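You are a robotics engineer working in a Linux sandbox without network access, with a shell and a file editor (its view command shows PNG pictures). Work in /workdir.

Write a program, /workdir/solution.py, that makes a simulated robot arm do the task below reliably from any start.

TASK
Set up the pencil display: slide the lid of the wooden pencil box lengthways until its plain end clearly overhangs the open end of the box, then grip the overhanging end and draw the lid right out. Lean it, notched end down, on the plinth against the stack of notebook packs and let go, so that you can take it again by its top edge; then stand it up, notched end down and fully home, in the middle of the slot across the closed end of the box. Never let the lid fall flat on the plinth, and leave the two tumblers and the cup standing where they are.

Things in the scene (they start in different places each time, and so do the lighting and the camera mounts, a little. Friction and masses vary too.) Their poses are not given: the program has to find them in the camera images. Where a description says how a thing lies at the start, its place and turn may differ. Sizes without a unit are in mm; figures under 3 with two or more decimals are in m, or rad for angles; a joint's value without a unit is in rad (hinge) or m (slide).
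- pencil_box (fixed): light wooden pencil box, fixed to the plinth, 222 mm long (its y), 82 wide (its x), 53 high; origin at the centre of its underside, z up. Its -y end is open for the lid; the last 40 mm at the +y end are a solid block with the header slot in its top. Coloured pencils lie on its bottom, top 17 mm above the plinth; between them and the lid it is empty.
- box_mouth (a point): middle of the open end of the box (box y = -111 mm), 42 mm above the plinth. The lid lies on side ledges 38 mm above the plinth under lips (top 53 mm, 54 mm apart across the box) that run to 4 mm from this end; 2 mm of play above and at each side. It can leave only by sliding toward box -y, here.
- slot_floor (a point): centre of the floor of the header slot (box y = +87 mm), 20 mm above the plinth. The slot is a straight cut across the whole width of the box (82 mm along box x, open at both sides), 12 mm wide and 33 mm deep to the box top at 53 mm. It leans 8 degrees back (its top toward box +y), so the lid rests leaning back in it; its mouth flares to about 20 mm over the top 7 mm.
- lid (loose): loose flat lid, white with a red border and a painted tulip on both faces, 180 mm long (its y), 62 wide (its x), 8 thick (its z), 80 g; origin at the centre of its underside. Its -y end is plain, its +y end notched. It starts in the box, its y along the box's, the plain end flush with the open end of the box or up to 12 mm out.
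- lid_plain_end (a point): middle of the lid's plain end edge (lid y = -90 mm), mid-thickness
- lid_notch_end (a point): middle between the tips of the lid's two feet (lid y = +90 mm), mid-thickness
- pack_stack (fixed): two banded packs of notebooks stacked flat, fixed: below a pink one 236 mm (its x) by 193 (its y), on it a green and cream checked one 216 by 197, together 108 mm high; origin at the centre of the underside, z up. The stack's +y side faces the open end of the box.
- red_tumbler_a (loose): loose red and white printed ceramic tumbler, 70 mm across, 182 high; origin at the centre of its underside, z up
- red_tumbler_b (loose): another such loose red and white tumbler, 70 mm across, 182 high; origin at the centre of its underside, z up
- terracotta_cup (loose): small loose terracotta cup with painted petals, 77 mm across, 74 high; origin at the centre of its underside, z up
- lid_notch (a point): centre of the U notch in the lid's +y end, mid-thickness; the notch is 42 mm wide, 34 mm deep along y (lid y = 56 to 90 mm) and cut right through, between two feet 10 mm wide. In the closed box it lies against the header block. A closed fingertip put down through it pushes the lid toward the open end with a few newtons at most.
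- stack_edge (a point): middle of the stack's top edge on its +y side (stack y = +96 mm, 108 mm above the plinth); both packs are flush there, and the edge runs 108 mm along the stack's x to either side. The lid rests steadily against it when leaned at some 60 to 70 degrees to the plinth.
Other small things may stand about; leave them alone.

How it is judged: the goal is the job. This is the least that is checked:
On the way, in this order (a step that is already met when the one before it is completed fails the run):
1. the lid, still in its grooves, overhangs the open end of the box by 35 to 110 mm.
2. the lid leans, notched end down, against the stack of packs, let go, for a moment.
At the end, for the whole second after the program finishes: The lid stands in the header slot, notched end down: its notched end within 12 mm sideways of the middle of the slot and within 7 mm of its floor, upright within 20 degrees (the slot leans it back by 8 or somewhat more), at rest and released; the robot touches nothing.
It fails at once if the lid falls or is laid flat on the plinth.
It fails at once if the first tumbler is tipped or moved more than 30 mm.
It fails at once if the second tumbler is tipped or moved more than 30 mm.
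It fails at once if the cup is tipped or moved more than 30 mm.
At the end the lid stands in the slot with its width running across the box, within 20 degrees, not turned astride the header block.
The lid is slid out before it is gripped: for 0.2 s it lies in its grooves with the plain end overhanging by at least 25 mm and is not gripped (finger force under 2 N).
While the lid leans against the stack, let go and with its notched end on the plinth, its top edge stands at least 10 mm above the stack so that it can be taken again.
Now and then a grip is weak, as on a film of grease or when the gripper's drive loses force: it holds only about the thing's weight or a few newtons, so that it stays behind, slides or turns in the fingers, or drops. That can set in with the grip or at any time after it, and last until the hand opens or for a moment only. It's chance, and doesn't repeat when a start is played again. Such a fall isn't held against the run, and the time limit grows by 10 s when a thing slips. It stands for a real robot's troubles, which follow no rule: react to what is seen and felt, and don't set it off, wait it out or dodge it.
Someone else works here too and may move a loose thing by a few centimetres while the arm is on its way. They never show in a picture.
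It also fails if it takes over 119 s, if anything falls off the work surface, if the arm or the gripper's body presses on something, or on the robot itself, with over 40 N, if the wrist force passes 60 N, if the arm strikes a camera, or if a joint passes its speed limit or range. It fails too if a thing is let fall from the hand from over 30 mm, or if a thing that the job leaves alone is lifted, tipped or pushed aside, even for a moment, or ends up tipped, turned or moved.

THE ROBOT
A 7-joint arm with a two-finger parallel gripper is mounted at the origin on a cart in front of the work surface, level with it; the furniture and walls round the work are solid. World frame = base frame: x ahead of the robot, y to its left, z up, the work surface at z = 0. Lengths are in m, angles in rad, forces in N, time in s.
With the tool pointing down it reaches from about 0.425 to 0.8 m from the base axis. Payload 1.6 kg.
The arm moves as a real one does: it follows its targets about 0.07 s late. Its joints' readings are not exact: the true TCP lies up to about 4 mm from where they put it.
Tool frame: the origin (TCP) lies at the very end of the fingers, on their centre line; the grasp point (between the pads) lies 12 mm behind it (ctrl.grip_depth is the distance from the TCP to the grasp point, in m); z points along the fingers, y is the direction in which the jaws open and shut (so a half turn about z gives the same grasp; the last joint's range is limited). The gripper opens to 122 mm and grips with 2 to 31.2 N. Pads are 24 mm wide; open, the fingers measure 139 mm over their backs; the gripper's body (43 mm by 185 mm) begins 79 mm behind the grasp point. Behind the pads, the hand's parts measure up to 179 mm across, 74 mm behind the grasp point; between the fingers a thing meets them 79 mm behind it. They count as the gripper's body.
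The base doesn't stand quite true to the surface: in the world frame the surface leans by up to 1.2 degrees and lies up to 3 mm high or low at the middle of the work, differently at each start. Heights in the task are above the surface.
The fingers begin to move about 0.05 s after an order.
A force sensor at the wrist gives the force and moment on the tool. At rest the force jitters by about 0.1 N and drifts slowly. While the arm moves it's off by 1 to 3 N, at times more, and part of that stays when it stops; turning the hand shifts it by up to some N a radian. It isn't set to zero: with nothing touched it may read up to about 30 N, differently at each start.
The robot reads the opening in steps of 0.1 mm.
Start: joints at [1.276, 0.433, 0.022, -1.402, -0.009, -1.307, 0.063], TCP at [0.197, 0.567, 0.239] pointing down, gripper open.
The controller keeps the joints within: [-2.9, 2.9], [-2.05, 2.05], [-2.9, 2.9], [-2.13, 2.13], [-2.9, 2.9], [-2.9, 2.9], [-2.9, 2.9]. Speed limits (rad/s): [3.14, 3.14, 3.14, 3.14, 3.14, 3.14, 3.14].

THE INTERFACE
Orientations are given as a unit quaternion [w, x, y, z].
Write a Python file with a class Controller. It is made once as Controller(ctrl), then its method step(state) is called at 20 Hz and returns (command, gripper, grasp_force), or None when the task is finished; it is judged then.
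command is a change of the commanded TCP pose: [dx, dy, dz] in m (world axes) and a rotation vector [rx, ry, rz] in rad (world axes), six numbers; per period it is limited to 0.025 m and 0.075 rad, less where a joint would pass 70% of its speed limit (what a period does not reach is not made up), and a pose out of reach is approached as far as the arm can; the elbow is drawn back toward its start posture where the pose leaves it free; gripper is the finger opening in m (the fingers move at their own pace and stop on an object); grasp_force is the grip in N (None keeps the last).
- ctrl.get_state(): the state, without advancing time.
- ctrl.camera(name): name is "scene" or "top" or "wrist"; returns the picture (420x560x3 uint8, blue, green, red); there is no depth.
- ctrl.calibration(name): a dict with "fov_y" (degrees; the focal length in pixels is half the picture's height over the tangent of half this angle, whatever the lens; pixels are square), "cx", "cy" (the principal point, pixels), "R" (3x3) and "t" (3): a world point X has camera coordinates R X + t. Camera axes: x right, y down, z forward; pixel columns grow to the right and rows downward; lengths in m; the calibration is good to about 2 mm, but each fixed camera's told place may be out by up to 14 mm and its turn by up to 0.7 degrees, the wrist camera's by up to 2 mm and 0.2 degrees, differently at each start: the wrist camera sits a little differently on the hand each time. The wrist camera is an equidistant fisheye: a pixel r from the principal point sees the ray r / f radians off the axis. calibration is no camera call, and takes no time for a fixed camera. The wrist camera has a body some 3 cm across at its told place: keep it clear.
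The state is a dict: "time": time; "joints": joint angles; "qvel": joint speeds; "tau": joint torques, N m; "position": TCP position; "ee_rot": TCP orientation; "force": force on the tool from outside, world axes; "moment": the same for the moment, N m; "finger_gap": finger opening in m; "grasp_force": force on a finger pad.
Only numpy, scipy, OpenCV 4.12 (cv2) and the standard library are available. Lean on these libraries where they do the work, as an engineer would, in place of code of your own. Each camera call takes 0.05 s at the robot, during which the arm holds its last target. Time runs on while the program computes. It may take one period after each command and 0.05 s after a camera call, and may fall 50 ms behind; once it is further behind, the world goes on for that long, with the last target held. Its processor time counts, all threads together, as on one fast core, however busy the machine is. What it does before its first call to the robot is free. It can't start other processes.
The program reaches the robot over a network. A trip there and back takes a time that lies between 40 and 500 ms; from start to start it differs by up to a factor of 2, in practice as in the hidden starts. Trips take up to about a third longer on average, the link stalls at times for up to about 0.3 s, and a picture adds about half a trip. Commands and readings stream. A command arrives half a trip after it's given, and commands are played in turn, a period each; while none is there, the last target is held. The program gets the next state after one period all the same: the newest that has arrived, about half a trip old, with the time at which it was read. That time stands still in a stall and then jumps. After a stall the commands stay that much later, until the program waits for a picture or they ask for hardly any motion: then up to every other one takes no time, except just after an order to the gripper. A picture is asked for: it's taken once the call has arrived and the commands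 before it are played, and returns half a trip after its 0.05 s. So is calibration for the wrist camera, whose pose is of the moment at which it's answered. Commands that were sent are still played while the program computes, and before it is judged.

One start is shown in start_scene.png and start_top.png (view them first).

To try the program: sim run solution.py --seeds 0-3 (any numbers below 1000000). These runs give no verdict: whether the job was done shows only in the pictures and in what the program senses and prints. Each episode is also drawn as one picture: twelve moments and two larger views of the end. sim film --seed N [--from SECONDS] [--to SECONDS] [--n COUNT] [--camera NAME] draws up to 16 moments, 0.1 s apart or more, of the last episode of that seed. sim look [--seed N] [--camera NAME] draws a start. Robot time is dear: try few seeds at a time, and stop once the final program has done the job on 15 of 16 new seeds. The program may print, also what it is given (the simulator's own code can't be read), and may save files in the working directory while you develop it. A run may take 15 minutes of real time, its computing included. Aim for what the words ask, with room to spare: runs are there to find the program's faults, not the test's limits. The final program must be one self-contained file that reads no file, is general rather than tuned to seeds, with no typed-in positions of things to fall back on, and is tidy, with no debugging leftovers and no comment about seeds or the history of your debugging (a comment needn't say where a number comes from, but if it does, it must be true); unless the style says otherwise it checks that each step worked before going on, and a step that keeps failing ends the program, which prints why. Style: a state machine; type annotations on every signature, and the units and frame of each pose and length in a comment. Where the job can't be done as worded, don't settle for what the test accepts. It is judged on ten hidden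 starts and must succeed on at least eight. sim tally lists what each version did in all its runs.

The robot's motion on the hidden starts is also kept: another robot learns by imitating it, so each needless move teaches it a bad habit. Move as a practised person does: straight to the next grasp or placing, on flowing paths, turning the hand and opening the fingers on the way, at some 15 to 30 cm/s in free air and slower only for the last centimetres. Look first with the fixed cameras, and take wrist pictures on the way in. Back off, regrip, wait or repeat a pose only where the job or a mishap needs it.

View /workdir/start_scene.png

View /workdir/start_top.png

```bash
cd /workdir; ls -la; sim --help; sim run --help; sim look --help; sim film --help; python3 -V; nproc
```

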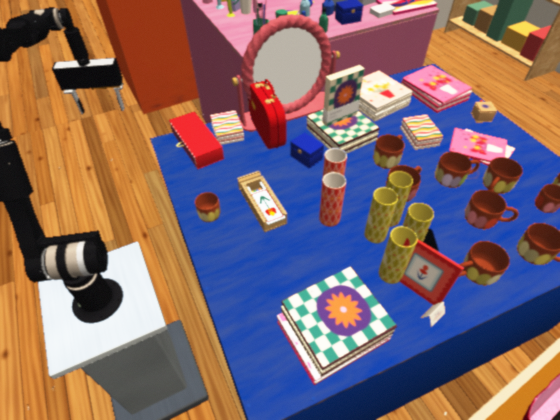

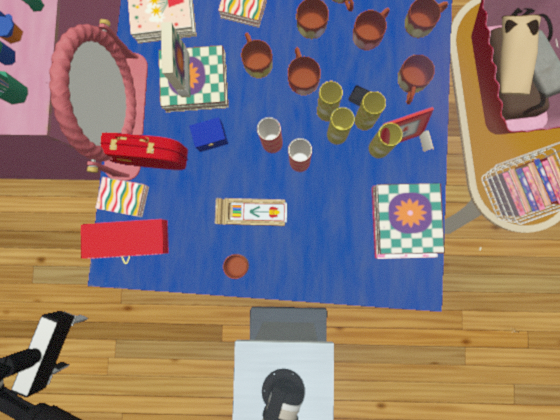

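```text
total 752
drwxr-xr-x  3 agent agent   4096 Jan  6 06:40 .
drwxr-xr-x 23 root  root    4096 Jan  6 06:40 ..
drwxr-xr-x  2 agent agent   4096 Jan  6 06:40 pics
-rw-r--r--  1 agent agent 367407 Jan  1  1970 start_scene.png
-rw-r--r--  1 agent agent 386718 Jan  1  1970 start_top.png
usage: sim [-h] {run,look,film,tally} ...

positional arguments:
  {run,look,film,tally}

options:
  -h, --help            show this help message and exit
usage: sim run [-h] [--seeds SEEDS] [--film] program

positional arguments:
  program

options:
  -h, --help     show this help message and exit
  --seeds SEEDS
  --film
usage: sim look [-h] [--seed SEED] [--camera CAMERA]

options:
  -h, --help       show this help message and exit
  --seed SEED
  --camera CAMERA
usage: sim film [-h] [--seed SEED] [--from START] [--to STOP] [--n N]
                [--camera CAMERA]

options:
  -h, --help       show this help message and exit
  --seed SEED
  --from START
  --to STOP
  --n N
  --camera CAMERA
Python 3.13.15
4
```

```bash
cd /workdir; for s in 0 1 2 3; do sim look --seed $s --camera top; done; sim look --seed 0 --camera wrist; sim look --seed 0; ls -la pics; sim tally; python3 -c "import cv2,scipy,numpy;print(cv2.__version__,scipy.__version__,numpy.__version__)"; pip list 2>/dev/null
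```

```text
picture: /workdir/pics/look_1.png
picture: /workdir/pics/look_2.png
picture: /workdir/pics/look_3.png
picture: /workdir/pics/look_4.png
picture: /workdir/pics/look_5.png
picture: /workdir/pics/look_6.png
total 2240
drwxr-xr-x 2 agent agent   4096 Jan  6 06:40 .
drwxr-xr-x 3 agent agent   4096 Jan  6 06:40 ..
-rw-r--r-- 1 agent agent 391418 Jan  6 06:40 look_1.png
-rw-r--r-- 1 agent agent 392350 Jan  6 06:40 look_2.png
-rw-r--r-- 1 agent agent 396796 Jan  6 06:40 look_3.png
-rw-r--r-- 1 agent agent 391366 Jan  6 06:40 look_4.png
-rw-r--r-- 1 agent agent 358784 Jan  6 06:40 look_5.png
-rw-r--r-- 1 agent agent 348080 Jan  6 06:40 look_6.png
no runs yet
4.12.0 1.16.1 2.3.5
```

```bash
cd /workdir; for s in 4 5 6 7 8 9 10 11; do sim look --seed $s --camera top; done >/dev/null; python3 -c "
import cv2,numpy as np
ims=[cv2.imread(f'pics/look_{i}.png') for i in [1,2,3,4,7,8,9,10,11,12,13,14]]
print(ims[0].shape)
cv2.imwrite('m.png',np.vstack([np.hstack(ims[i*3:i*3+3]) for i in range(4)]))
cv2.imwrite('m2.png',np.hstack([cv2.imread('pics/look_5.png'),cv2.imread('pics/look_6.png')]))"
```

View /workdir/m.png

View /workdir/m2.png

```text
(420, 560, 3)
```

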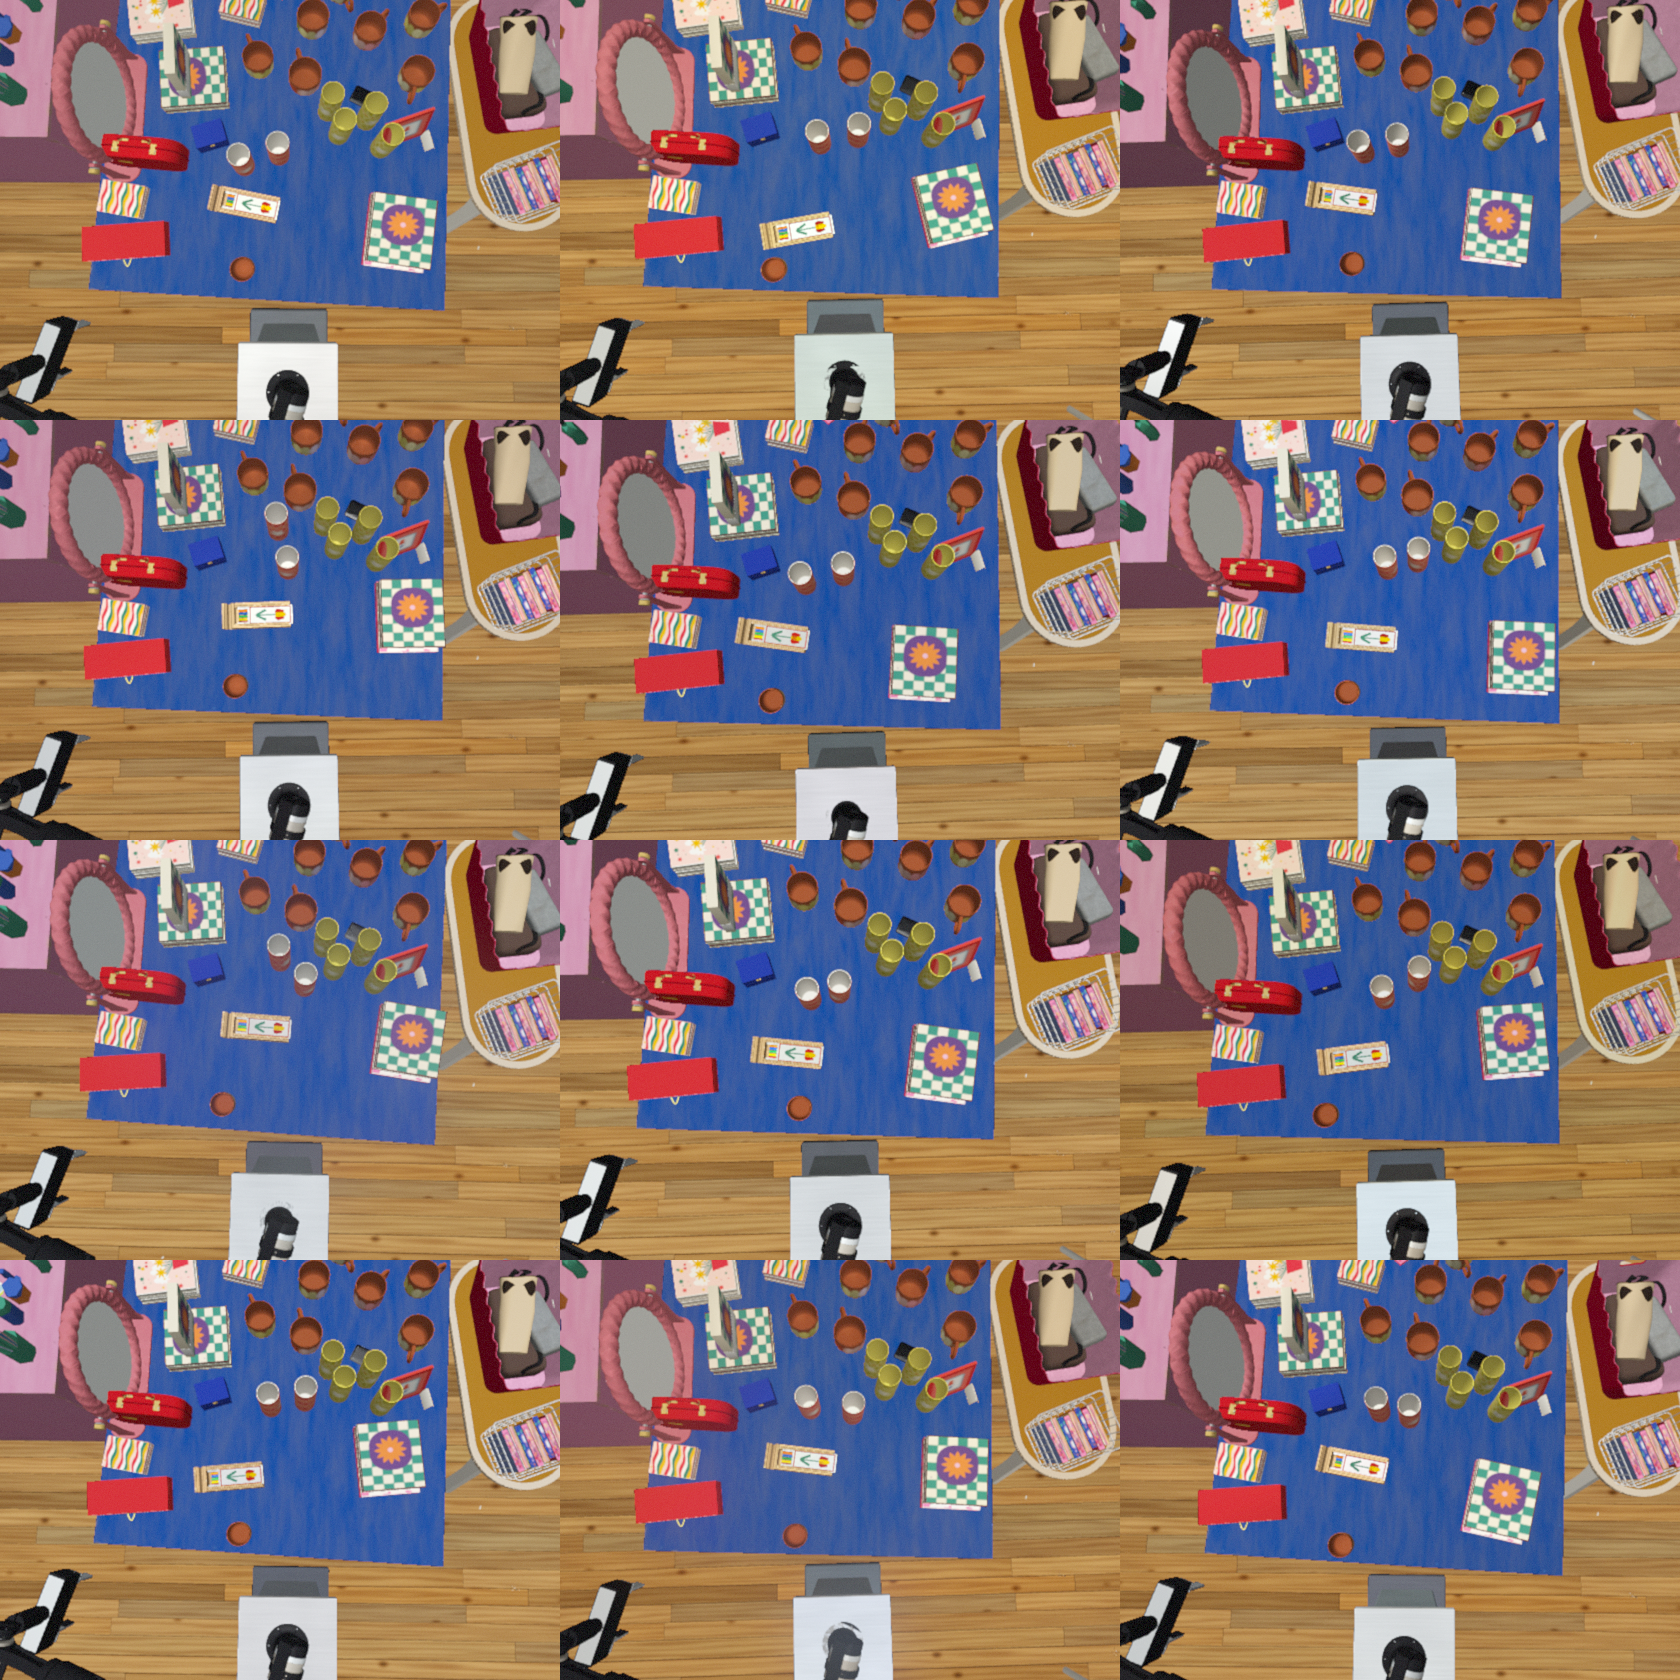

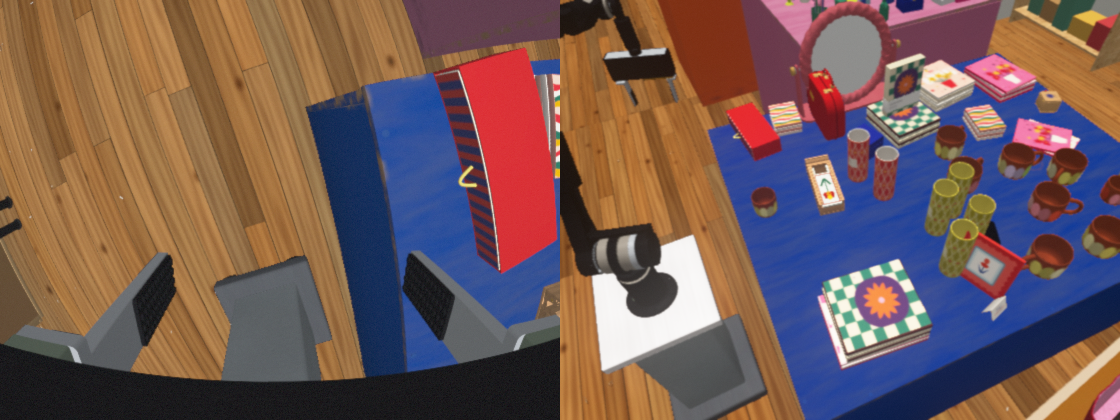

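```bash
mkdir -p /workdir/dev /workdir/data; cd /workdir; cat > dev/probe1.py <<'EOF'
import numpy as np, pickle, cv2
from scipy.spatial.transform import Rotation as Rot
def qR(q): return Rot.from_quat([q[1],q[2],q[3],q[0]])
class Controller:
    def __init__(s,ctrl):
        s.c=ctrl; s.log=[]; s.shots=[]; s.g=s.run(); s.grip=0.122
    def shot(s,n):
        t0=s.c.get_state()['time']
        im=s.c.camera(n); t1=s.c.get_state()['time']; cal=s.c.calibration(n); st=s.c.get_state()
        s.shots.append(dict(name=n,im=im,cal=cal,st=st)); print(n,t0,t1,st['time'])
    def move(s,p,R,T):
        p0,R0=s.p.copy(),s.R; rv=(R*R0.inv()).as_rotvec(); n=int(T*20); p=np.array(p)
        for i in range(1,n+1):
            u=i/n; u=u*u*(3-2*u)
            pn=p0+(p-p0)*u; Rn=Rot.from_rotvec(rv*u)*R0
            c=np.r_[pn-s.p,(Rn*s.R.inv()).as_rotvec()]; s.p,s.R=pn,Rn
            yield c
    def wait(s,n):
        for i in range(n): yield np.zeros(6)
    def run(s):
        st=s.st; s.p=np.array(st['position']); s.R=qR(st['ee_rot']); print(st, s.R.as_matrix(), s.c.grip_depth)
        for n in ['top','scene','wrist']: s.shot(n); print(s.shots[-1]['cal'])
        yax=s.R.as_matrix()[:,1]; sg=np.sign(yax[0])
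        D=Rot.from_matrix(np.array([[0,sg,0],[sg,0,0],[0,0,-1]]).T)
        s.grip=0.0
        yield from s.move([0.53,0.17,0.24],D,3); yield from s.wait(10); s.shot('wrist'); s.shot('top'); s.shot('scene')
        yield from s.move([0.53,0.17,0.12],D,1.2); yield from s.wait(10); s.shot('wrist')
        s.grip=0.09
        yield from s.move([0.53,-0.03,0.14],Rot.from_euler('x',35,degrees=True)*D,2); yield from s.wait(10); s.shot('wrist'); s.shot('scene')
        yield from s.move([0.53,-0.20,0.2],Rot.from_euler('x',-35,degrees=True)*D,2.5); yield from s.wait(10); s.shot('wrist'); s.shot('scene')
        yield from s.move([0.5,-0.1,0.25],Rot.from_euler('z',80,degrees=True)*D,2.5); yield from s.wait(10); s.shot('wrist'); s.shot('scene')
        yield from s.move([0.62,-0.05,0.32],Rot.from_euler('y',-20,degrees=True)*D,2.5); yield from s.wait(10); s.shot('wrist')
    def step(s,st):
        s.st=st
        try: c=next(s.g)
        except StopIteration:
            pickle.dump((s.log,s.shots),open('/workdir/data/probe1.pkl','wb')); return None
        s.log.append((st,s.p.copy(),s.R.as_quat(),s.grip))
        return c,s.grip,20
EOF
sim run dev/probe1.py --seeds 0; ls data pics
```

```text
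seed 0: ran (26.29 s)
  peaks (forces smoothed over 0.04 s; joint_speed as a share of its limit): {'wrist_N': 2.39, 'joint_speed': 0.68}
  printed:
    {'time': 0.0, 'joints': array([ 1.27918841,  0.44315459,  0.02603739, -1.410632  , -0.00549237,
           -1.3035971 ,  0.06350461]), 'qvel': array([ 0.00331295, -0.01753381, -0.00129517,  0.01471478, -0.0052805 ,
            0.00418336, -0.00152958]), 'tau': array([ -0.08318995, -17.62640733,  -1.08157954,   7.8848051 ,
            -0.40010904,  -0.04329619,   0.03384648]), 'position': array([0.19171483, 0.56619932, 0.22871251]), 'ee_rot': array([ 0.00266023,  0.8136216 ,  0.58133468, -0.00792443]), 'force': array([ 2.39854828,  4.40736373, -7.36940706]), 'moment': array([ 0.11036723, -0.14529314, -0.05384775]), 'grasp_force': 0.0, 'finger_gap': 0.12185599999999999} [[ 0.32397438  0.94601508 -0.00980201]
     [ 0.94593075 -0.32408582 -0.01354234]
     [-0.01598795 -0.00488465 -0.99986025]] 0.0115
    top 0.0 0.3083 0.3083
    {'fov_y': 52.886763850618955, 'cx': 291.1653691626895, 'cy': 202.10262259181684, 'R': array([[-0.00302732, -0.99994624, -0.00991742],
           [-0.99485103,  0.00401627, -0.1012684 ],
           [ 0.10130279,  0.00955978, -0.99480971]]), 't': array([-0.00629508,  0.60936533,  1.34933386])}
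    scene 0.3083 0.7583 0.7583
    {'fov_y': 55.41934707578531, 'cx': 281.22449631654, 'cy': 211.46532202881534, 'R': array([[ 0.89280329, -0.44922668, -0.03313118],
           [-0.36019259, -0.66781529, -0.65137089],
           [ 0.27048767,  0.59347968, -0.75803581]]), 't': array([-0.52257403,  0.24402889,  1.13212043])}
    wrist 0.7583 1.2083 1.475
    {'fov_y': 65.64369526683215, 'cx': 272.4027064263597, 'cy': 215.21521152482848, 'R': array([[ 0.94640468, -0.32294952, -0.00466736],
           [-0.30864431, -0.9085523 ,  0.28155177],
           [-0.09516755, -0.26502137, -0.95953469]]), 't': array([0.01177553, 0.53790407, 0.55307047])}
    wrist 4.975 5.4417 5.7083
    top 5.7083 6.15 6.15
    scene 6.15 6.6 6.6
    wrist 8.3 8.7667 9.0333
    wrist 11.525 12.05 12.3167
    scene 12.3167 12.7583 12.7583
    wrist 15.7667 16.2083 16.5
    scene 16.5 16.9417 16.9417
    wrist 19.9417 20.3917 20.6833
    scene 20.6833 21.1333 21.1333
    wrist 24.1167 24.5917 24.85
seed 0 drawn, picture: /workdir/pics/film_1_0.png
1 run
data:
probe1.pkl

pics:
film_1_0.png
look_1.png
look_10.png
look_11.png
look_12.png
look_13.png
look_14.png
look_2.png
look_3.png
look_4.png
look_5.png
look_6.png
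look_7.png
look_8.png
look_9.png
```

```bash
cd /workdir; cat > dev/v1.py <<'EOF'
import pickle,numpy as np,cv2
from scipy.spatial.transform import Rotation as Rot
np.set_printoptions(precision=4,suppress=True,linewidth=200)
def qR(q): return Rot.from_quat([q[1],q[2],q[3],q[0]])
log,shots=pickle.load(open('data/probe1.pkl','rb'))
W=[s for s in shots if s['name']=='wrist']
for s in W:
    R=s['cal']['R'];t=s['cal']['t'];C=-R.T@t; Rt=qR(s['st']['ee_rot']).as_matrix()
    print(s['st']['position'],s['st']['joints'],Rt.T@(C-s['st']['position']),(R@Rt).ravel(),s['st']['finger_gap'],s['st']['force'])
ims=[s['im'] for s in W[1:]]
cv2.imwrite('m.png',np.vstack([np.hstack(ims[:3]),np.hstack(ims[3:6])]))
ims=[s['im'] for s in shots[3:] if s['name']!='wrist']
cv2.imwrite('m2.png',np.vstack([np.hstack(ims[:3]),np.hstack(ims[3:5]+[ims[0]*0])]))
for st,p,q,g in log[::6]:
    print(round(st['time'],3),st['position'],(st['position']-p)*1000,np.degrees((qR(st['ee_rot'])*Rot.from_quat(q).inv()).as_rotvec()),st['force'],round(st['finger_gap'],4))
EOF
python3 dev/v1.py
```

View /workdir/m.png

View /workdir/m2.png

```text
[0.1913 0.5667 0.2296] [ 1.2804  0.4421  0.0258 -1.4098 -0.0059 -1.3035  0.0635] [ 0.0717 -0.0088 -0.1506] [ 0.0001  1.      0.0002 -0.9634  0.0001 -0.268  -0.268  -0.0001  0.9634] 0.12185599999999999 [ 2.4714  4.6554 -6.2041]
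[0.5361 0.1707 0.2494] [ 0.4211  0.3649 -0.0859 -1.4819  0.0458 -1.2866 -1.2376] [ 0.0717 -0.0088 -0.1506] [ 0.0001  1.      0.0002 -0.9634  0.0001 -0.268  -0.268  -0.0001  0.9634] 0.000512 [ 1.665   4.3735 -5.6444]
[0.5353 0.1705 0.1293] [ 0.3981  0.457  -0.0535 -1.6636  0.0435 -1.0128 -1.2387] [ 0.0717 -0.0088 -0.1507] [ 0.0001  1.      0.0002 -0.9634  0.0001 -0.268  -0.268  -0.0001  0.9634] 0.000512 [ 1.629   4.5166 -5.3712]
[ 0.5359 -0.0294  0.1499] [-0.4076  0.499   0.1168 -1.6423  0.5721 -1.2587 -2.1161] [ 0.0717 -0.0088 -0.1506] [ 0.0001  1.      0.0001 -0.9634  0.0001 -0.268  -0.268  -0.0001  0.9634] 0.089984 [ 1.688   4.4131 -4.2433]
[ 0.5354 -0.1995  0.2097] [ 0.1754  0.4205 -0.2411 -1.7236 -0.5797 -1.0539 -1.3069] [ 0.0717 -0.0088 -0.1506] [ 0.0001  1.      0.0002 -0.9634  0.0001 -0.268  -0.268  -0.0001  0.9634] 0.089984 [ 1.5533  4.3313 -7.6232]
[ 0.5057 -0.098   0.2592] [-0.8109  0.2098  0.8451 -1.7092 -0.1545 -1.31   -2.8973] [ 0.0717 -0.0088 -0.1507] [ 0.      1.      0.0002 -0.9634  0.0001 -0.268  -0.268  -0.0002  0.9634] 0.089984 [-0.6095  1.3501 -5.7681]
[ 0.6255 -0.0496  0.3296] [-0.2646  0.2153  0.2822 -1.5228 -0.0514 -1.0587 -1.5478] [ 0.0717 -0.0088 -0.1506] [ 0.0001  1.      0.0002 -0.9634  0.0002 -0.268  -0.268  -0.0002  0.9634] 0.089984 [ 1.4414  4.599  -5.7802]
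0.0 [0.1917 0.5662 0.2287] [-0.2788  0.3265 -0.0093] [-0.0007  0.0004 -0.0156] [ 2.3985  4.4074 -7.3694] 0.1219
1.767 [0.1914 0.5667 0.2298] [-13.0764  15.4221   0.6461] [ 0.0772 -0.0473 -0.6486] [ 2.5443  4.9869 -6.4401] 0.1219
2.075 [0.2017 0.5593 0.2338] [-30.8215  40.875    3.7248] [ 0.3335 -0.2681 -1.8331] [ 2.5069  4.843  -6.0832] 0.0749
2.375 [0.2281 0.5305 0.2392] [-43.8529  58.3427   7.7707] [ 0.6424 -0.4776 -2.9894] [ 1.2636  4.3266 -5.7541] 0.0161
2.675 [0.2649 0.4876 0.241 ] [-54.0795  70.4261   8.0122] [ 0.684  -0.4495 -3.6189] [ 2.6645  5.2039 -6.3835] 0.0005
2.983 [0.3114 0.433  0.2429] [-57.8753  74.819    8.2452] [ 0.7202 -0.4278 -3.8581] [ 2.1396  3.3327 -5.1359] 0.0005
3.267 [0.3584 0.3778 0.2446] [-60.5638  77.7838   8.3541] [ 0.7381 -0.4002 -4.0254] [ 2.5574  4.4796 -4.7002] 0.0005
3.575 [0.4092 0.3163 0.246 ] [-54.7461  68.9196   8.1559] [ 0.7639 -0.3676 -3.6661] [ 2.6156  4.0603 -6.0062] 0.0005
3.867 [0.451  0.2605 0.2496] [-49.0475  55.4292  10.6317] [ 0.7177 -0.1454 -3.1744] [ 2.7141  4.9945 -6.3641] 0.0005
4.175 [0.4911 0.2135 0.2512] [-32.2757  35.6569  11.4347] [ 0.7887 -0.1468 -2.2382] [ 1.7069  3.2395 -5.474 ] 0.0005
4.483 [0.5208 0.1781 0.2524] [-9.1817  8.1354 12.3951] [ 0.8146 -0.2775 -1.3676] [ 1.5083  5.2307 -6.2481] 0.0005
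4.775 [0.5351 0.1685 0.2502] [ 5.1008 -1.5456 10.2022] [ 1.0038 -0.2933 -0.5965] [ 1.2176  4.0467 -5.7565] 0.0005
6.683 [0.5355 0.1703 0.2496] [ 5.5237  0.2515 14.7148] [ 0.9054 -0.2523 -0.2989] [ 1.9431  4.6243 -5.7545] 0.0005
7.0 [0.5351 0.1702 0.2486] [ 5.1326  0.1523 46.5763] [ 0.9118 -0.2497 -0.2982] [ 1.3301  5.0046 -5.4193] 0.0005
7.292 [0.5348 0.1701 0.2277] [ 4.7819  0.0923 69.7609] [ 1.031  -0.5483 -0.3079] [ 0.6511  4.3591 -6.025 ] 0.0005
7.6 [0.5348 0.1699 0.1825] [ 4.8232 -0.145  57.3486] [ 0.8812 -0.3765 -0.3245] [ 1.4083  4.9144 -6.4333] 0.0005
7.883 [0.5352 0.1702 0.1454] [ 5.1553  0.2085 25.4001] [ 0.9054 -0.353  -0.2902] [ 1.5714  5.1813 -4.8657] 0.0005
8.208 [0.5354 0.1707 0.13  ] [ 5.4016  0.6577 10.0373] [ 0.9551 -0.2895 -0.2653] [ 1.2143  4.8486 -5.1779] 0.0005
9.233 [0.5353 0.1705 0.1293] [5.3177 9.0552 8.4088] [-0.6065 -0.2252 -0.2738] [ 1.3949  4.5291 -5.6168] 0.0005
9.533 [0.5355 0.1667 0.127 ] [ 5.5421 33.7678  3.3435] [-4.8778 -0.1059 -0.2378] [ 2.0377  5.0307 -6.5967] 0.028
9.833 [0.5357 0.15   0.1308] [ 5.6765 57.63    3.004 ] [-8.611  -0.2505 -0.1173] [ 1.2242  6.9768 -5.1083] 0.0851
10.133 [0.5354 0.1115 0.1348] [ 5.4293 63.8718  2.6118] [-10.2767  -0.1712  -0.1341] [ 2.3643  5.3474 -7.2174] 0.09
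10.425 [0.537  0.0654 0.1398] [ 6.9819 58.3364  3.4893] [-10.4806  -0.705    0.0239] [ 2.2895  4.4741 -3.9676] 0.09
10.742 [0.5332 0.0195 0.1454] [ 3.2099 40.9506  6.243 ] [-7.6287 -0.6188 -0.0207] [ 2.2874  3.1101 -3.789 ] 0.09
11.033 [ 0.5328 -0.0149  0.1483] [ 2.8427 15.135   8.252 ] [-3.3436 -0.5353 -0.1367] [ 1.904   3.2865 -3.7219] 0.09
11.333 [ 0.5336 -0.0367  0.1494] [ 3.5755 -6.7459  9.4378] [ 0.1306 -0.1785 -0.9879] [ 1.0103  3.0462 -4.3978] 0.09
12.858 [ 0.5359 -0.0295  0.1499] [5.8986 2.2566 9.2841] [ 1.6571 -0.1143 -0.3667] [ 1.5739  4.3677 -4.0971] 0.09
13.167 [ 0.5358 -0.0303  0.1494] [ 5.8003 14.2015  4.2896] [ 6.7287 -0.0619 -0.4148] [ 1.409   4.5577 -3.426 ] 0.09
13.467 [ 0.5332 -0.0419  0.1498] [ 3.2427 24.816  -3.1453] [12.0768  0.2939 -0.7259] [ 0.8344  4.6827 -3.6454] 0.09
13.758 [ 0.5326 -0.0586  0.1573] [ 2.6152 36.1508 -5.5166] [15.7157  0.2318 -0.4911] [ 1.5144  4.3233 -4.4095] 0.09
14.042 [ 0.5327 -0.0821  0.1662] [ 2.6603 43.1258 -7.3445] [17.9739  0.1879 -0.3374] [ 1.1784  5.5036 -4.8888] 0.09
14.358 [ 0.5365 -0.1117  0.1799] [ 6.5098 42.754  -4.0527] [17.3735 -0.4302 -0.5932] [ 1.5095  4.1844 -5.6526] 0.09
14.658 [ 0.5357 -0.1409  0.19  ] [ 5.6741 38.009  -2.5798] [15.2392 -0.4269 -0.58  ] [ 0.5713  4.3749 -6.6466] 0.09
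14.958 [ 0.536  -0.1672  0.2034] [ 6.0211 28.003   5.0471] [11.1979 -1.1016 -0.4792] [ 0.8451  4.1456 -6.1308] 0.09
15.267 [ 0.5358 -0.1866  0.2098] [ 5.826  13.3569  9.8197] [ 5.1864 -1.1637 -0.4751] [ 1.6522  4.2113 -7.5554] 0.09
15.558 [ 0.5356 -0.1975  0.211 ] [ 5.5545  2.4703 10.9536] [ 1.3512 -0.7127 -0.2133] [ 1.5294  3.2344 -7.4643] 0.09
17.05 [ 0.5354 -0.1995  0.2097] [ 5.704  -0.5259  9.2255] [ 0.6175 -0.6236 -0.8684] [ 1.5708  4.1116 -7.4924] 0.09
17.342 [ 0.5355 -0.1995  0.2096] [ 8.0415 -8.015   5.3183] [-1.5437 -2.2835 -6.4542] [ 1.7124  3.9188 -7.5895] 0.09
17.633 [ 0.5335 -0.1941  0.2095] [ 10.0197 -15.7068  -1.3447] [ -3.9287  -3.6644 -12.3945] [ 1.5266  5.006  -8.2707] 0.09
17.933 [ 0.5299 -0.1827  0.2154] [ 11.3127 -20.7622  -3.6897] [ -5.3535  -4.6741 -16.2896] [ 0.6327  4.7709 -6.3732] 0.09
18.242 [ 0.5249 -0.1672  0.2232] [ 11.7112 -23.2347  -4.8413] [ -6.0403  -4.9745 -18.0436] [-1.0993  2.3401 -7.9688] 0.09
18.542 [ 0.5143 -0.1497  0.2288] [  6.2601 -22.9239  -7.7636] [ -6.1145  -3.8637 -17.7283] [-1.3531  3.5136 -5.5949] 0.09
18.842 [ 0.509  -0.1322  0.2376] [  5.3133 -19.7908  -6.2476] [ -5.2909  -2.8819 -15.1706] [-1.6385  4.1378 -6.7186] 0.09
19.142 [ 0.5045 -0.1166  0.2472] [  3.6224 -13.8379  -1.4175] [ -3.6601  -1.5422 -10.5832] [-1.8264  1.4559 -5.5628] 0.09
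19.45 [ 0.5064 -0.106   0.2538] [ 6.3859 -5.9863  3.8391] [-0.9755 -0.0184 -4.1714] [-1.7132  2.7653 -5.5776] 0.09
19.75 [ 0.5036 -0.1079  0.2585] [ 3.6496 -7.9229  8.476 ] [ 0.1987  0.8792 -1.2373] [-1.6142  1.4442 -5.5517] 0.09
21.225 [ 0.5057 -0.0977  0.2592] [4.4835 1.8092 8.4488] [0.2743 1.03   0.6131] [-0.6513  1.3822 -5.7723] 0.09
21.525 [ 0.5057 -0.0974  0.2594] [-4.5629 -1.6375  3.405 ] [-0.7022  2.2405  6.3339] [-1.353   2.215  -5.7974] 0.09
21.825 [ 0.5111 -0.0957  0.2629] [-14.811   -6.4756  -2.2683] [-1.7064  3.5372 12.3669] [ 0.065   1.6729 -6.0664] 0.09
22.117 [ 0.5223 -0.0905  0.2706] [-23.4464  -9.5961  -6.0872] [-2.2545  4.7131 16.5961] [-0.5139  1.7806 -6.0877] 0.09
22.425 [ 0.5417 -0.0825  0.281 ] [-25.5165 -10.5149  -8.2275] [-2.285   4.9082 18.1429] [-0.7125  3.5542 -5.7574] 0.09
22.725 [ 0.5628 -0.0736  0.2929] [-25.0469 -10.1727  -8.3241] [-2.1051  4.6723 17.8436] [-1.2899  3.1345 -4.7111] 0.09
23.025 [ 0.5838 -0.0647  0.3048] [-21.3165  -8.4736  -6.5265] [-1.6174  3.9849 15.3838] [-1.3178  4.6528 -6.5741] 0.09
23.333 [ 0.6027 -0.0561  0.3159] [-13.9767  -4.6502  -2.1242] [-0.6763  2.7726 10.4327] [ 0.8665  4.9994 -5.6157] 0.09
23.625 [ 0.6152 -0.0502  0.3258] [-4.7621 -0.2403  5.7856] [0.3186 1.1473 4.0515] [ 2.2084  4.8126 -5.7061] 0.09
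23.917 [ 0.6227 -0.0484  0.3315] [ 2.6599  1.554  11.5282] [ 0.9006 -0.1346  0.105 ] [ 1.7683  4.3369 -6.1678] 0.09
```

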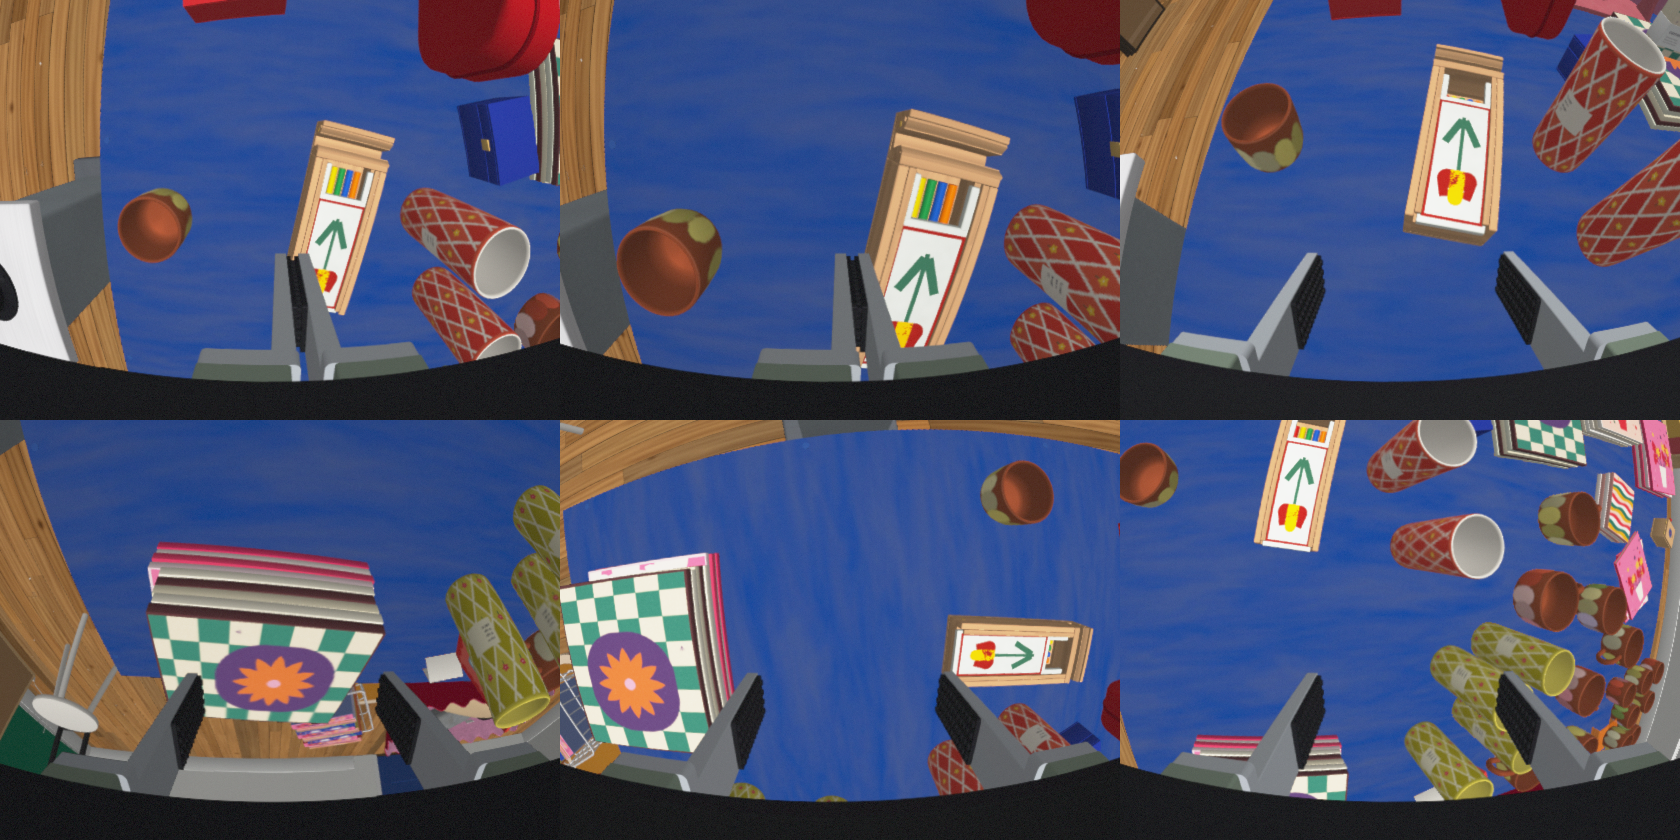

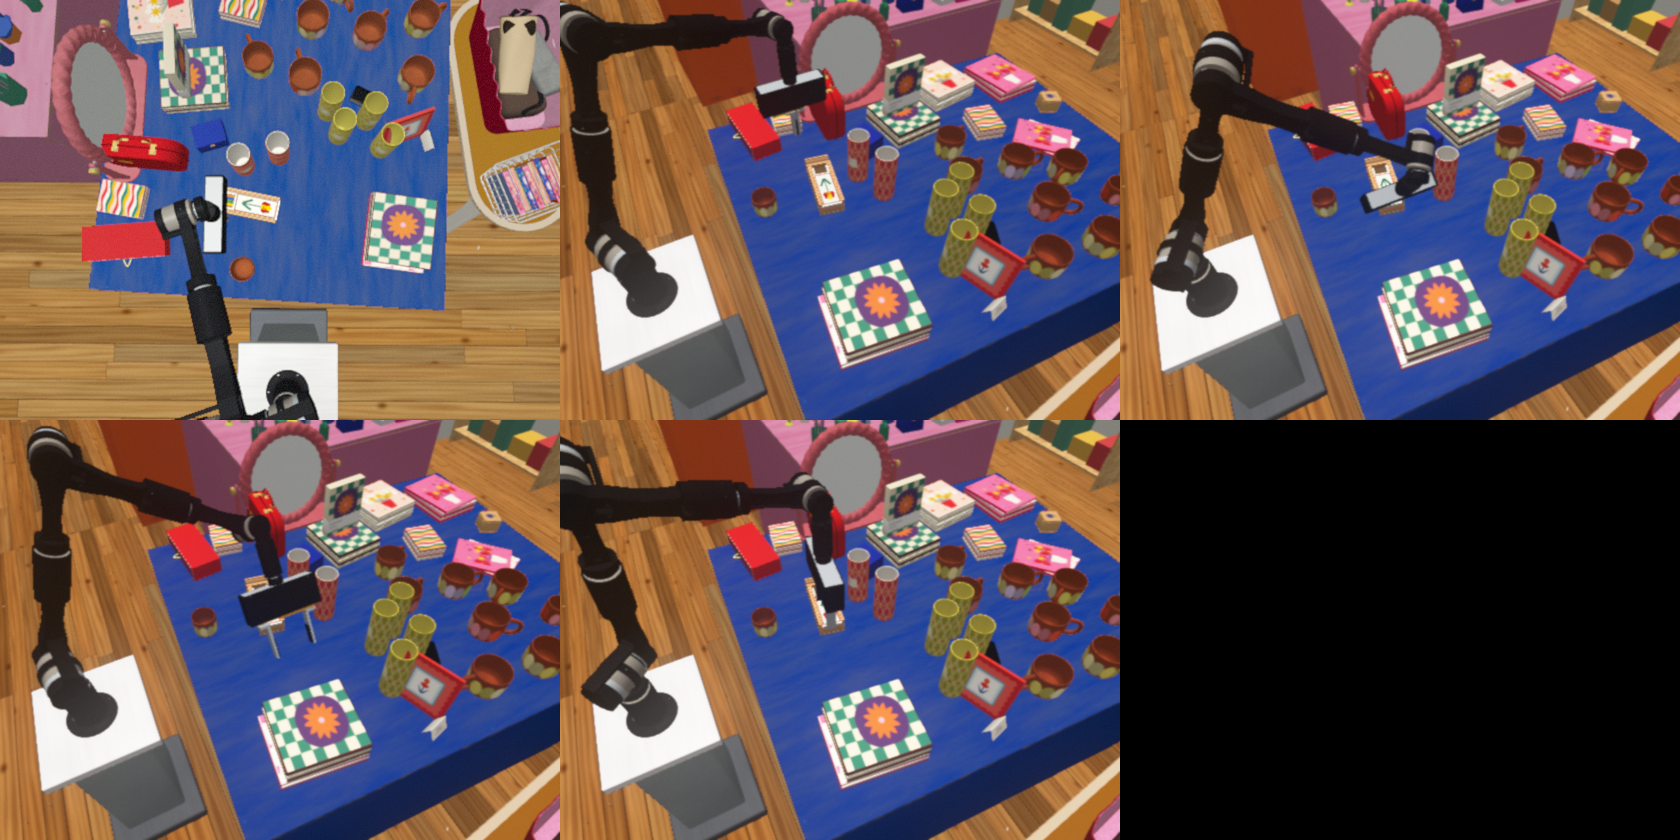

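```bash
cd /workdir; python3 -c "import matplotlib" ; cat > dev/plot.py <<'EOF'
import numpy as np,cv2
COL=[(200,0,0),(0,150,0),(0,0,220),(150,0,150),(0,150,150),(120,120,0),(0,0,0)]
def panel(t,Y,title='',w=1500,h=260,yl=None):
    im=np.full((h,w,3),255,np.uint8);Y=np.array(Y).reshape(len(t),-1);t=np.array(t)
    lo,hi=yl or (np.nanmin(Y),np.nanmax(Y)); hi+=1e-9
    X=lambda a:(50+(a-t[0])/(t[-1]-t[0])*(w-60)); V=lambda a:h-15-(a-lo)/(hi-lo)*(h-30)
    for a in np.arange(np.ceil(t[0]),t[-1],1): cv2.line(im,(int(X(a)),0),(int(X(a)),h),(225,225,225)); cv2.putText(im,'%d'%a,(int(X(a)),h-2),0,.35,(0,0,0))
    for a in np.linspace(lo,hi,7): cv2.line(im,(50,int(V(a))),(w,int(V(a))),(225,225,225)); cv2.putText(im,'%.3g'%a,(0,int(V(a))),0,.35,(0,0,0))
    for k in range(Y.shape[1]): cv2.polylines(im,[np.c_[X(t),V(np.clip(Y[:,k],lo,hi))].astype(np.int32)],False,COL[k%7],1,cv2.LINE_AA)
    cv2.putText(im,title,(60,12),0,.45,(0,0,0)); return im
EOF
cat > dev/v2.py <<'EOF'
import sys; sys.path.insert(0,'dev')
import pickle,numpy as np,cv2
from plot import *
from scipy.spatial.transform import Rotation as Rot
from scipy.optimize import least_squares
np.set_printoptions(precision=4,suppress=True,linewidth=200)
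def qR(q): return Rot.from_quat([q[1],q[2],q[3],q[0]])
log,shots=pickle.load(open('data/probe1.pkl','rb'))
t=np.array([l[0]['time'] for l in log]);P=np.array([l[0]['position'] for l in log]);C=np.array([l[1] for l in log])+[.0055,.0005,.0096]
Q=np.array([l[0]['joints'] for l in log]);F=np.array([l[0]['force'] for l in log])
ps=[]
for d in [7,8]:
    Cd=np.vstack([C[:1]]*d+[C[:-d]]); ps.append(panel(t,(P-Cd)*1000,f'err d={d}',yl=(-15,15)))
ps+=[panel(t,Q,'q'),panel(t,F-F[0],'F'),panel(t[1:],np.diff(t),'dt',yl=(0,.3))]
cv2.imwrite('m.png',np.vstack(ps))
R=np.array([qR(l[0]['ee_rot']).as_matrix() for l in log])
def fk(x,Q):
    ax='zyzyzyz'; sg=[1,1,1,-1,1,x[-1],1]
    Rr=np.tile(np.eye(3),(len(Q),1,1));p=np.zeros((len(Q),3))
    for i in range(7):
        p=p+Rr@x[3*i:3*i+3]; Rr=Rr@Rot.from_euler(ax[i],Q[:,i]*S[i]).as_matrix()
    p=p+Rr@x[21:24]; return p,Rr@Rot.from_rotvec(x[24:27]).as_matrix()
import itertools
for s in itertools.product([1,-1],repeat=3):
    S=[1,1,s[0],-1,s[1],-1,s[2]]
    def res(x):
        p,Rr=fk(x,Q[::8]); return np.r_[(p-P[::8]).ravel(),.3*(Rr-R[::8]).ravel(),1e-4*x[:24]]
    o=least_squares(res,np.r_[np.zeros(26),1,0.]);print(S,np.sqrt(np.mean(o.fun**2)))
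    if o.cost<1e-4: print(o.x[:27].reshape(-1,3))
EOF
python3 dev/v2.py
```

View /workdir/m.png

```text
[1, 1, 1, -1, 1, -1, 1] 2.2833451978527968e-06
[[-0.     -0.      0.102 ]
 [ 0.      0.0324  0.102 ]
 [-0.      0.0324  0.2459]
 [ 0.     -0.0315  0.2459]
 [-0.     -0.0315  0.2026]
 [ 0.     -0.0174  0.2026]
 [-0.     -0.0174  0.1528]
 [-0.     -0.      0.1528]
 [-0.      0.      3.1416]]
[1, 1, 1, -1, 1, -1, -1] 0.1418164278682973
[1, 1, 1, -1, -1, -1, 1] 0.06630170919742144
[1, 1, 1, -1, -1, -1, -1] 0.1515272246208624
[1, 1, -1, -1, 1, -1, 1] 0.07077273200939023
[1, 1, -1, -1, 1, -1, -1] 0.1492696295377683
[1, 1, -1, -1, -1, -1, 1] 0.09431323071458543
[1, 1, -1, -1, -1, -1, -1] 0.15575138710440922
Traceback (most recent call last):
  File "<string>", line 1, in <module>
    import matplotlib
ModuleNotFoundError: No module named 'matplotlib'
```

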